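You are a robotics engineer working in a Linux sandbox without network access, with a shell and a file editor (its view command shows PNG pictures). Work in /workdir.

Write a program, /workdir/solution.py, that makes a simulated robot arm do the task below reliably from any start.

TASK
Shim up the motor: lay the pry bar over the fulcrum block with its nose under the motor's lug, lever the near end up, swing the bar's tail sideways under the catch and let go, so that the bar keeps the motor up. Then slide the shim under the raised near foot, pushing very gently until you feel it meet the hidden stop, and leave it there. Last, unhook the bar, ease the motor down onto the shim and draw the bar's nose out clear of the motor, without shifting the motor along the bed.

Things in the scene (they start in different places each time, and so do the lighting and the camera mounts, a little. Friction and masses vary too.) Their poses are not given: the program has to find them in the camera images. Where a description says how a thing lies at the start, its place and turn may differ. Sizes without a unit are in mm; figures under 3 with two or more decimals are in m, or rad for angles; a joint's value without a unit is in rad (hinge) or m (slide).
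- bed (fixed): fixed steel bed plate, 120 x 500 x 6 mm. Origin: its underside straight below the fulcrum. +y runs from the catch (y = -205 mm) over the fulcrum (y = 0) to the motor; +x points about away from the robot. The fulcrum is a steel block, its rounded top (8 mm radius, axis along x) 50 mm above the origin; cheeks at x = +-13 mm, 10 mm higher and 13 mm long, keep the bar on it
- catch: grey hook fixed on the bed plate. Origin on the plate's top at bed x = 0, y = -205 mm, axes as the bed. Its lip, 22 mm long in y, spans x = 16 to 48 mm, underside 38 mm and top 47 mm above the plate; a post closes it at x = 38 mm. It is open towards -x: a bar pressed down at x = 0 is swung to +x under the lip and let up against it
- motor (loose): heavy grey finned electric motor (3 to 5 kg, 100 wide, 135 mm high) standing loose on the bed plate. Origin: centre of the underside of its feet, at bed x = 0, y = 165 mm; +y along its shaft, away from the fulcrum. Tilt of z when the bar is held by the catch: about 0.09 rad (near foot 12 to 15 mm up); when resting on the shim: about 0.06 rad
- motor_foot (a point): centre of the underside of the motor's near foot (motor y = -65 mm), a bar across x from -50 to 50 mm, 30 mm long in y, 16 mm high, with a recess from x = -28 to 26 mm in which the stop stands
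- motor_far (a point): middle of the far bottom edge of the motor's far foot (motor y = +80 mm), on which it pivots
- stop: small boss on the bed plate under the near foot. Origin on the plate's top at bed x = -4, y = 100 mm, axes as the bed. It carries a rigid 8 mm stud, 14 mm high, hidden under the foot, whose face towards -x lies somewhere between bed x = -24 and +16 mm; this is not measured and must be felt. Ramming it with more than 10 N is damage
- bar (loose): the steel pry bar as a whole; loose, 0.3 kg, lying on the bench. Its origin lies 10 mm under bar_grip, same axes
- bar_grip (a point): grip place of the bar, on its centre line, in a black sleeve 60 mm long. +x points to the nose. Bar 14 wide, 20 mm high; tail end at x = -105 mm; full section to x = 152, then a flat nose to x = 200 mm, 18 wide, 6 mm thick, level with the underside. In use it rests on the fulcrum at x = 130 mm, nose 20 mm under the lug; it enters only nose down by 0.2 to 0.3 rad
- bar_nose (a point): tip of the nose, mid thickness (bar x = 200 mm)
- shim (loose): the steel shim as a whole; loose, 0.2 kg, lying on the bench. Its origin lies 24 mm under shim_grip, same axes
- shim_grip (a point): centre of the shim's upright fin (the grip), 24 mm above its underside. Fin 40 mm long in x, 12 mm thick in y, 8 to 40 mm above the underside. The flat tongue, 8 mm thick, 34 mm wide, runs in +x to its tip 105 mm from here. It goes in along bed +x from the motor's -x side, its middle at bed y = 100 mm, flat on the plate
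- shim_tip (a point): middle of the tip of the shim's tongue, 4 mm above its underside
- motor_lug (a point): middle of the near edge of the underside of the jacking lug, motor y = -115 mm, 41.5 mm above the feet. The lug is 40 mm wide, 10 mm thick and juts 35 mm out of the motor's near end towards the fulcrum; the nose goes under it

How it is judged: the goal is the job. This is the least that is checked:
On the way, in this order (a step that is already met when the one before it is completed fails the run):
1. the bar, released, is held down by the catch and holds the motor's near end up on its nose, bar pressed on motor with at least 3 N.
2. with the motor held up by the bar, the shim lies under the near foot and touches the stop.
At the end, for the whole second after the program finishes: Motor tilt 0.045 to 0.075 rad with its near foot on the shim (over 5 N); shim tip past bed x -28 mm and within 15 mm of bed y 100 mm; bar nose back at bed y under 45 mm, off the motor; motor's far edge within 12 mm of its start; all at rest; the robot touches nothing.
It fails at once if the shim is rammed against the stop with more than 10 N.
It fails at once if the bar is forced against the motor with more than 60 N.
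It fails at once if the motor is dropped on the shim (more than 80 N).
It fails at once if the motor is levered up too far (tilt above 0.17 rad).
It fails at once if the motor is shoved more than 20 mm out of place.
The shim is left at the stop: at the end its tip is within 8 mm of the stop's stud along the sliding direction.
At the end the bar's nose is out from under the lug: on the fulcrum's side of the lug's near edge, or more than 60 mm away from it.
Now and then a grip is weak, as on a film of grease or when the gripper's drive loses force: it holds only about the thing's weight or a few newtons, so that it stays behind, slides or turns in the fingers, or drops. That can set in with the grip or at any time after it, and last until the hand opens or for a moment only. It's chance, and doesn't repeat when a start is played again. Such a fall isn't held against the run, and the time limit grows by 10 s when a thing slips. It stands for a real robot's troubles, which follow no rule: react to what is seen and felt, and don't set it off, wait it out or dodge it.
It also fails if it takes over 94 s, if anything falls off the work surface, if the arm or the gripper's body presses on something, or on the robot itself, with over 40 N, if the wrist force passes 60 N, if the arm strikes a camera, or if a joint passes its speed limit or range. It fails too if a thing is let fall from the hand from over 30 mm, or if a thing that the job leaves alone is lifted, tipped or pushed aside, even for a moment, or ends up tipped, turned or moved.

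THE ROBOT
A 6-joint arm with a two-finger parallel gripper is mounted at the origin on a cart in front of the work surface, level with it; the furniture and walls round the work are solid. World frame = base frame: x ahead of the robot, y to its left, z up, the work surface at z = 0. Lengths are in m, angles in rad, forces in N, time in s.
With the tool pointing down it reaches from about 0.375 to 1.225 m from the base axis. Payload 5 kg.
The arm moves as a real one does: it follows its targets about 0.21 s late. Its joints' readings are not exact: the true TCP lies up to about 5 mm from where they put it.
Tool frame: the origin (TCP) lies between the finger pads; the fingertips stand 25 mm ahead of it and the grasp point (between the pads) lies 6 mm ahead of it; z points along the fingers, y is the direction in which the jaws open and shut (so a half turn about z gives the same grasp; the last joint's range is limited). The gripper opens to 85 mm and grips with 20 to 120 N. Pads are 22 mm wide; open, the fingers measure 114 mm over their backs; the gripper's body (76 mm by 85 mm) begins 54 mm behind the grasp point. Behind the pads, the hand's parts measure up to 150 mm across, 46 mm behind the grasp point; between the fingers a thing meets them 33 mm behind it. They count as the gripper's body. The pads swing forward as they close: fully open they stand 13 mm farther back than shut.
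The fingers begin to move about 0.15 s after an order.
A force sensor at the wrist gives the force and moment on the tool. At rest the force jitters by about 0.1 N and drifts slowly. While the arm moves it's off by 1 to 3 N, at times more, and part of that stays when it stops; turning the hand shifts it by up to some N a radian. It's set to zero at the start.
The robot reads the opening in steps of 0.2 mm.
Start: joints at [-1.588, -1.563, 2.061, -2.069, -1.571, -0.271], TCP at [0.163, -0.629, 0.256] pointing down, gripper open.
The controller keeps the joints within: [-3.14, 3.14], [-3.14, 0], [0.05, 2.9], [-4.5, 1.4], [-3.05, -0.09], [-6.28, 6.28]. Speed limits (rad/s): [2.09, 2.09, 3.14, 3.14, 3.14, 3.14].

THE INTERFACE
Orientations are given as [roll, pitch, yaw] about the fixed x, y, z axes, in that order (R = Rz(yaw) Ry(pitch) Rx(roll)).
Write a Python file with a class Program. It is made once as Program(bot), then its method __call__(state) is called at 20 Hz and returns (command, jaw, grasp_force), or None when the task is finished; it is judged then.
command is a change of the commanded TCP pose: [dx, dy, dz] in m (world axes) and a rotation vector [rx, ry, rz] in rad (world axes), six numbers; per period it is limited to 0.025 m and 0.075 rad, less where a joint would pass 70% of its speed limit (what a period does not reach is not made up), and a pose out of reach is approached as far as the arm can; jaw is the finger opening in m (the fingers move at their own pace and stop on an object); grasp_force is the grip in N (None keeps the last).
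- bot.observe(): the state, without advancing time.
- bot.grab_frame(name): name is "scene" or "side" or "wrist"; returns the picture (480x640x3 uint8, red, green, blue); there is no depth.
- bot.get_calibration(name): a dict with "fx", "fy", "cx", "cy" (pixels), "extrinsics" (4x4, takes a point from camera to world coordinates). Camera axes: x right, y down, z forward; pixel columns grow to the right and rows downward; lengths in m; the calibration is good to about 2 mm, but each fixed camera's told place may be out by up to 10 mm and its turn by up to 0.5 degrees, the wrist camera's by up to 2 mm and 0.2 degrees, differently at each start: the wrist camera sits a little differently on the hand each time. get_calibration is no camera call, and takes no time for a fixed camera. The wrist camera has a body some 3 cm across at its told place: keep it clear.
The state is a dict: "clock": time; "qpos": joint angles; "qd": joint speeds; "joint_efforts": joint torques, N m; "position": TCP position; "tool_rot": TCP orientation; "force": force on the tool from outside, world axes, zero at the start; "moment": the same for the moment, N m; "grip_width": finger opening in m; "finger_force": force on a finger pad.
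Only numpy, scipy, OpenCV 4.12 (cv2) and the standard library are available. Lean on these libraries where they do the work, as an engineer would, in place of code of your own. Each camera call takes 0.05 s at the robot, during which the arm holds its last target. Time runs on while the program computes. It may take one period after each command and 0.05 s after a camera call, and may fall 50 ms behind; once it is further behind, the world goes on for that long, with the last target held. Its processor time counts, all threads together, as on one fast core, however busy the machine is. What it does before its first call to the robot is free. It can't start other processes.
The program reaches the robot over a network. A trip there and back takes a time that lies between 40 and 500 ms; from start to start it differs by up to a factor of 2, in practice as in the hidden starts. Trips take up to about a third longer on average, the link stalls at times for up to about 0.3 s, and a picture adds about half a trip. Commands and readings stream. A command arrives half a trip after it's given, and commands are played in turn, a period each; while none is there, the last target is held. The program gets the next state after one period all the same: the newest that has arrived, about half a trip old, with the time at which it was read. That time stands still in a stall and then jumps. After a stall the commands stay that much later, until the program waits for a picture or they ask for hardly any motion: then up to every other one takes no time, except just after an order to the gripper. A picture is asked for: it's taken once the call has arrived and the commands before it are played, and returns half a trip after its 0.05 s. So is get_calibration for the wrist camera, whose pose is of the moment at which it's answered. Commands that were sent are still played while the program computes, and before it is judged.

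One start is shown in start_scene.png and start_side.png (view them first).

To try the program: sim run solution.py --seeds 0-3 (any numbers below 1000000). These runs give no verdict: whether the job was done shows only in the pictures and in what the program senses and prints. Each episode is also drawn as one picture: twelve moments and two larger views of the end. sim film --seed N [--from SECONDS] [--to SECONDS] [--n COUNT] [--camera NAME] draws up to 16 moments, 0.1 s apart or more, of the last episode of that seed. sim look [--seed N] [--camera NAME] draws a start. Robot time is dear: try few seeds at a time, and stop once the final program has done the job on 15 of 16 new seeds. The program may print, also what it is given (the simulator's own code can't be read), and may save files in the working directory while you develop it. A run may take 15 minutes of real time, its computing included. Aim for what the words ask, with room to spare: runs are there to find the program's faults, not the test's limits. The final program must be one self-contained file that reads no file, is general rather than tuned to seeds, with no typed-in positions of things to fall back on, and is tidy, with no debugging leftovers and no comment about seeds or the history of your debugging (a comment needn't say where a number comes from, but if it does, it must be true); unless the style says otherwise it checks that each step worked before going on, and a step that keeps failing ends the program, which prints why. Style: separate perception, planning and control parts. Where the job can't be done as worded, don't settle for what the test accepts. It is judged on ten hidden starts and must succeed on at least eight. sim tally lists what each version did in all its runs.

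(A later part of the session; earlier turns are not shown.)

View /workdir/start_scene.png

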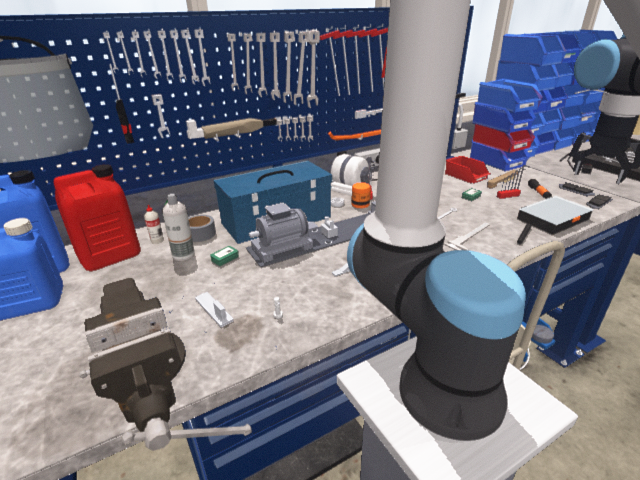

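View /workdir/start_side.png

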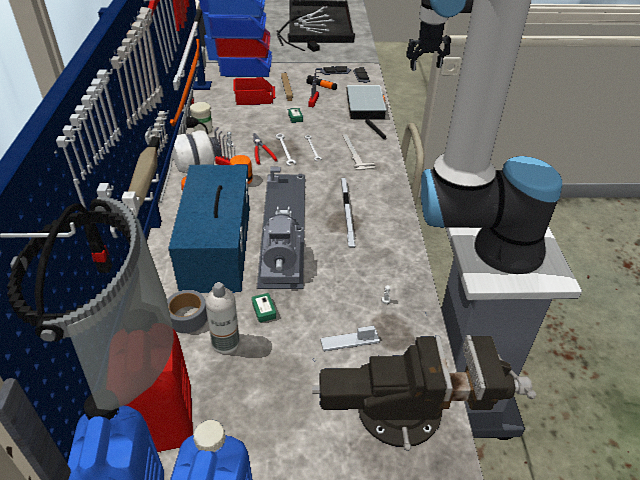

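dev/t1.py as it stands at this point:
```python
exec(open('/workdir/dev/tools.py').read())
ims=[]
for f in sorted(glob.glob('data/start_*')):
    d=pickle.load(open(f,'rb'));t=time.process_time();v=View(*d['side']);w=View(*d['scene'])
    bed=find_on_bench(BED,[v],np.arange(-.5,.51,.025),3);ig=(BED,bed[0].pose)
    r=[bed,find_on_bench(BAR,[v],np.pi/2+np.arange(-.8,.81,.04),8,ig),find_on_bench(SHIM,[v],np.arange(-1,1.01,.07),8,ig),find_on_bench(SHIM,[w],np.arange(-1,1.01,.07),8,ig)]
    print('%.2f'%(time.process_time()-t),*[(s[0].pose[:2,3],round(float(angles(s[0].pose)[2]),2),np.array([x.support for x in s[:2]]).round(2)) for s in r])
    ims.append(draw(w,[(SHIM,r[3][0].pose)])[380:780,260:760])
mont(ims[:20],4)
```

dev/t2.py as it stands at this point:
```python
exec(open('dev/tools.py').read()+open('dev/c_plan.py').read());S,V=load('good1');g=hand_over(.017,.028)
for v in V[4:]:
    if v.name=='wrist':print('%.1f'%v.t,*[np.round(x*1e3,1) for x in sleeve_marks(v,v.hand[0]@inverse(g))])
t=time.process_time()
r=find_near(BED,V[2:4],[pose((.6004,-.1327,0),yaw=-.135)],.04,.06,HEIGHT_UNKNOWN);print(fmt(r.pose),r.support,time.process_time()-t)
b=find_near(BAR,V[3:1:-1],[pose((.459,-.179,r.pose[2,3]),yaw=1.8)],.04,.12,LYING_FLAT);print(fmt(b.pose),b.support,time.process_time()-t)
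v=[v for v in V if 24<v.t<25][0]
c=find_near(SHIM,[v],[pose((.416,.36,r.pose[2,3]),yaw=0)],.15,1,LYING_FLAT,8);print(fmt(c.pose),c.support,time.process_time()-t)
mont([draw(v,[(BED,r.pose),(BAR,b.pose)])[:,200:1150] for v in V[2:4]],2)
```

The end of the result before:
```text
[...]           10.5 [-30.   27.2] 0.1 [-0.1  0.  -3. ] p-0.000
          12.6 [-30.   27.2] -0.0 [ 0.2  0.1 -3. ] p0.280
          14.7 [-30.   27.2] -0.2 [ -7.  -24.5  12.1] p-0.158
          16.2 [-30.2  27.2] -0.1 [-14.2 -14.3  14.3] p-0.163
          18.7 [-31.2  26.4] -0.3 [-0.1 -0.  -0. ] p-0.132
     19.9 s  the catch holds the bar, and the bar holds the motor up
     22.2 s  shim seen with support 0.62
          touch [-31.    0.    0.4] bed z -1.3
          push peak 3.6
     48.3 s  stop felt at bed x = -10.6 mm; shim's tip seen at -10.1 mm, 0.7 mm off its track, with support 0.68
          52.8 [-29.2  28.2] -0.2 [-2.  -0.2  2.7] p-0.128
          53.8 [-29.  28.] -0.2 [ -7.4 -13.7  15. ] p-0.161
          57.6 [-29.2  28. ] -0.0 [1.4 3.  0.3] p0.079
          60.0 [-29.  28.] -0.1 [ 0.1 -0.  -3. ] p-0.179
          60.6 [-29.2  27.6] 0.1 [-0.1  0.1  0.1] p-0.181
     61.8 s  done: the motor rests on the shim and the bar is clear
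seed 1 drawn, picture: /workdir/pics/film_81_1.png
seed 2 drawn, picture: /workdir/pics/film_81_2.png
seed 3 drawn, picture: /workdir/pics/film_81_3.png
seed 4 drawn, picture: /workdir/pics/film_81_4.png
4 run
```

```bash
cd /workdir; cat > dev/t3.py <<'E'
exec(open('dev/tools.py').read()+open('dev/c_plan.py').read())
def bedof(V):
    b=find_on_bench(BED,[V[0]],np.arange(-.5,.51,.025),3)[0].pose
    return find_near(BED,V[2:4],[b],.04,.05,HEIGHT_UNKNOWN).pose
def tr(S,bed,a,b,n=1):
    for st,T,j in [s for s in S if a<=s[0]['clock']<=b][::n]:
        B=inverse(bed)@tool_pose(st)@inverse(BAR_GRIP)
        print('%.2f'%st['clock'],'fulc',(apply(B,[.125,0,0])*1e3).round(1),'tail',(apply(B,[-.1,0,0])*1e3).round(1),angles(B).round(3),'F',(st['force']@bed[:3,:3]).round(1),'M',(st['moment']@bed[:3,:3]).round(2),'%.1f %.1f'%(st['grip_width']*1e3,st['finger_force']))
E
python3 -c "
exec(open('dev/t3.py').read())
S,V=load('5805577');bed=bedof(V);print(fmt(bed));tr(S,bed,14,16,2);ims=[draw(V[i],[(BED,bed)],1) for i in (2,3,-1)]
S,V=load('5623885');bed=bedof(V);print(fmt(bed));tr(S,bed,15.3,19,3);ims+=[draw(V[i],[(BED,bed)],1) for i in (9,-4,-3)];mont(ims,3)
"
```

View /workdir/data/m.png

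```text
[619.  -29.7   1.9] [-0.    -0.     0.123]
14.04 fulc [-0.3 -1.6 50.6] tail [  -0.3 -226.5   45.2] [-0.001 -0.024  1.571] F [ -2.  -10.7  11.2] M [-2.87  0.62  0.27] 11.5 99.7
14.13 fulc [-0.3 -0.9 50.7] tail [  -0.2 -225.6   38.5] [-0.001 -0.054  1.571] F [ -1.7 -11.8  10.7] M [-3.27  0.52  0.25] 11.5 99.7
14.23 fulc [-0.2 -0.2 50.9] tail [  -0.1 -224.3   31.3] [-0.001 -0.087  1.571] F [ -1.8 -13.4  11.5] M [-3.66  0.42  0.23] 11.5 99.8
14.33 fulc [-0.1  0.5 51. ] tail [  -0.1 -223.    24.9] [-0.002 -0.116  1.571] F [ -1.6 -14.9  10.3] M [-4.09  0.36  0.25] 11.5 99.8
14.44 fulc [-0.1  1.  51.2] tail [  -0.1 -221.8   19.8] [-0.002 -0.14   1.571] F [ -1.6 -16.3   9. ] M [-4.62  0.4   0.27] 11.5 99.8
14.54 fulc [-0.   1.3 51.4] tail [  -0.1 -221.1   17.1] [-0.002 -0.153  1.571] F [ -1.2 -15.6   9.4] M [-4.41  0.35  0.25] 11.5 99.8
14.63 fulc [-0.   1.4 51.4] tail [  -0.1 -220.8   16. ] [-0.002 -0.158  1.571] F [ -1.5 -17.    9.3] M [-4.75  0.44  0.3 ] 11.5 99.8
14.88 fulc [ 0.   1.6 51.5] tail [  -0.  -220.5   15.2] [-0.002 -0.162  1.571] F [ -0.9 -16.8   8.5] M [-4.73  0.28  0.22] 11.5 99.7
14.97 fulc [ 0.   1.6 51.5] tail [   0.  -220.5   15.2] [-0.002 -0.162  1.571] F [ -1.1 -17.    8.6] M [-4.77  0.3   0.23] 11.5 99.7
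15.07 fulc [ 0.   1.6 51.5] tail [   0.4 -220.4   15.1] [-0.002 -0.162  1.573] F [ -1.6 -16.6   8.9] M [-4.65  0.43  0.24] 11.5 99.7
15.17 fulc [ 0.   1.7 51.5] tail [   1.6 -220.4   15.1] [-0.002 -0.163  1.578] F [ -3.6 -17.4   8.7] M [-4.81  0.95  0.39] 11.5 99.7
15.28 fulc [ 0.1  1.8 51.4] tail [   4.3 -220.2   14.9] [-0.001 -0.163  1.59 ] F [ -3.7 -15.5   7.2] M [-4.44  0.98  0.36] 11.5 99.6
15.38 fulc [ 0.3  2.  51.3] tail [   7.9 -219.9   14.8] [-0.001 -0.163  1.605] F [ -3.6 -16.    6.7] M [-4.25  1.16  0.48] 11.5 99.5
15.47 fulc [ 0.6  2.1 51.2] tail [  11.6 -219.7   14.7] [-0.001 -0.163  1.621] F [ -4.9 -14.6   7.1] M [-3.94  1.3   0.58] 11.5 99.5
15.53 fulc [ 0.8  2.2 51.2] tail [  14.5 -219.4   14.6] [-0.001 -0.163  1.633] F [ -5.2 -12.9   7.4] M [-3.61  1.38  0.64] 11.5 99.5
15.67 fulc [ 0.3  2.2 50.9] tail [  19.1 -219.    14.2] [ 0.002 -0.164  1.656] F [-35.9 -14.3  30.4] M [-2.84 10.38  1.53] 11.5 102.8
[ 614.7 -139.9    1. ] [-0.     0.     0.019]
15.33 fulc [ 1.5  2.3 51.8] tail [   1.5 -219.7   15.6] [-0.002 -0.162  1.571] F [ -1.3 -19.    8.3] M [-5.38  0.36  0.27] 11.5 99.8
15.68 fulc [ 1.5  2.3 51.8] tail [   1.5 -219.7   15.5] [-0.002 -0.162  1.571] F [ -1.4 -19.2   8.4] M [-5.42  0.38  0.29] 11.5 99.8
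15.83 fulc [ 1.5  2.4 51.8] tail [   1.6 -219.7   15.5] [-0.002 -0.162  1.571] F [ -1.4 -19.    8.5] M [-5.37  0.39  0.27] 11.5 99.8
15.97 fulc [ 1.5  2.4 51.8] tail [   2.6 -219.6   15.5] [-0.002 -0.162  1.576] F [ -2.5 -19.6   8.7] M [-5.44  0.77  0.35] 11.5 99.8
16.12 fulc [ 1.7  2.6 51.6] tail [   6.1 -219.4   15.3] [-0.002 -0.162  1.591] F [ -4.  -18.3   6.6] M [-5.13  1.01  0.37] 11.5 99.6
16.28 fulc [ 2.   2.9 51.5] tail [  12.1 -218.9   15.1] [-0.001 -0.163  1.616] F [ -4.2 -17.3   6.8] M [-4.76  1.24  0.55] 11.5 99.5
16.43 fulc [ 2.4  3.1 51.4] tail [  18.6 -218.3   14.9] [-0.001 -0.163  1.644] F [ -6.9 -15.2   9.6] M [-4.12  1.71  0.67] 11.5 99.8
16.58 fulc [ 2.8  3.2 51.5] tail [  24.5 -217.8   15. ] [-0.    -0.163  1.669] F [-12.4 -11.7  17.1] M [-2.88  3.48  1.04] 11.5 100.6
16.73 fulc [ 3.   3.2 51.6] tail [  28.  -217.4   15. ] [-0.    -0.163  1.683] F [-13.9 -10.6  19.4] M [-2.4   3.99  1.13] 11.5 101.0
16.88 fulc [ 3.1  3.2 51.6] tail [  29.2 -217.3   15. ] [-0.    -0.163  1.689] F [-15.8 -10.3  20.8] M [-2.33  4.49  1.12] 11.5 101.3
17.21 fulc [ 3.   3.2 51.6] tail [  29.5 -217.2   15. ] [ 0.    -0.163  1.69 ] F [-16.6 -10.2  21.9] M [-2.22  4.79  1.13] 11.5 101.4
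17.36 fulc [ 3.   3.2 51.5] tail [  29.5 -217.3   15.1] [ 0.    -0.163  1.69 ] F [-15.7 -10.4  20. ] M [-2.37  4.49  1.09] 11.5 101.3
17.52 fulc [ 3.   3.2 51.4] tail [  29.5 -217.3   15.4] [ 0.    -0.161  1.69 ] F [-12.1 -10.8  13.7] M [-2.74  3.45  0.97] 11.5 100.5
17.67 fulc [ 3.1  3.2 51.2] tail [  29.6 -217.4   16. ] [-0.    -0.157  1.69 ] F [ -7.1 -11.6   6.6] M [-3.09  2.03  0.75] 11.5 99.6
17.82 fulc [ 3.2  3.2 51.2] tail [  29.8 -217.6   17. ] [-0.    -0.152  1.691] F [ -4.9 -10.    6.2] M [-2.76  1.36  0.71] 11.5 99.4
17.97 fulc [ 3.2  3.1 51.1] tail [  29.8 -217.8   17.9] [-0.    -0.148  1.691] F [-4.2 -9.6  5.5] M [-2.57  1.16  0.64] 11.5 99.3
18.11 fulc [ 3.2  3.1 51. ] tail [  29.9 -218.    18.9] [-0.    -0.143  1.691] F [-4.1 -8.8  5.1] M [-2.3   1.06  0.62] 11.5 99.2
18.27 fulc [ 3.2  3.  51. ] tail [  29.9 -218.2   20. ] [-0.    -0.138  1.691] F [-3.4 -7.3  5.4] M [-1.95  0.99  0.58] 11.5 99.2
18.40 fulc [ 3.2  3.  50.9] tail [  29.9 -218.4   20.9] [-0.    -0.134  1.691] F [-3.6 -6.5  5.6] M [-1.64  1.    0.57] 11.5 99.2
18.54 fulc [ 3.2  2.9 50.9] tail [  29.9 -218.6   21.8] [-0.    -0.129  1.691] F [-3.2 -5.4  5.6] M [-1.36  0.92  0.55] 11.5 99.2
18.72 fulc [ 3.2  2.9 50.7] tail [  29.9 -218.8   22.9] [-0.    -0.124  1.691] F [-0.6 -5.6 -0.7] M [-1.58  0.12  0.41] 11.5 98.5
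18.86 fulc [ 3.1  2.9 50.4] tail [  29.9 -218.9   23.6] [-0.    -0.12   1.691] F [  4.6  -7.2 -10.3] M [-2.26 -1.32  0.29] 11.5 97.8
```

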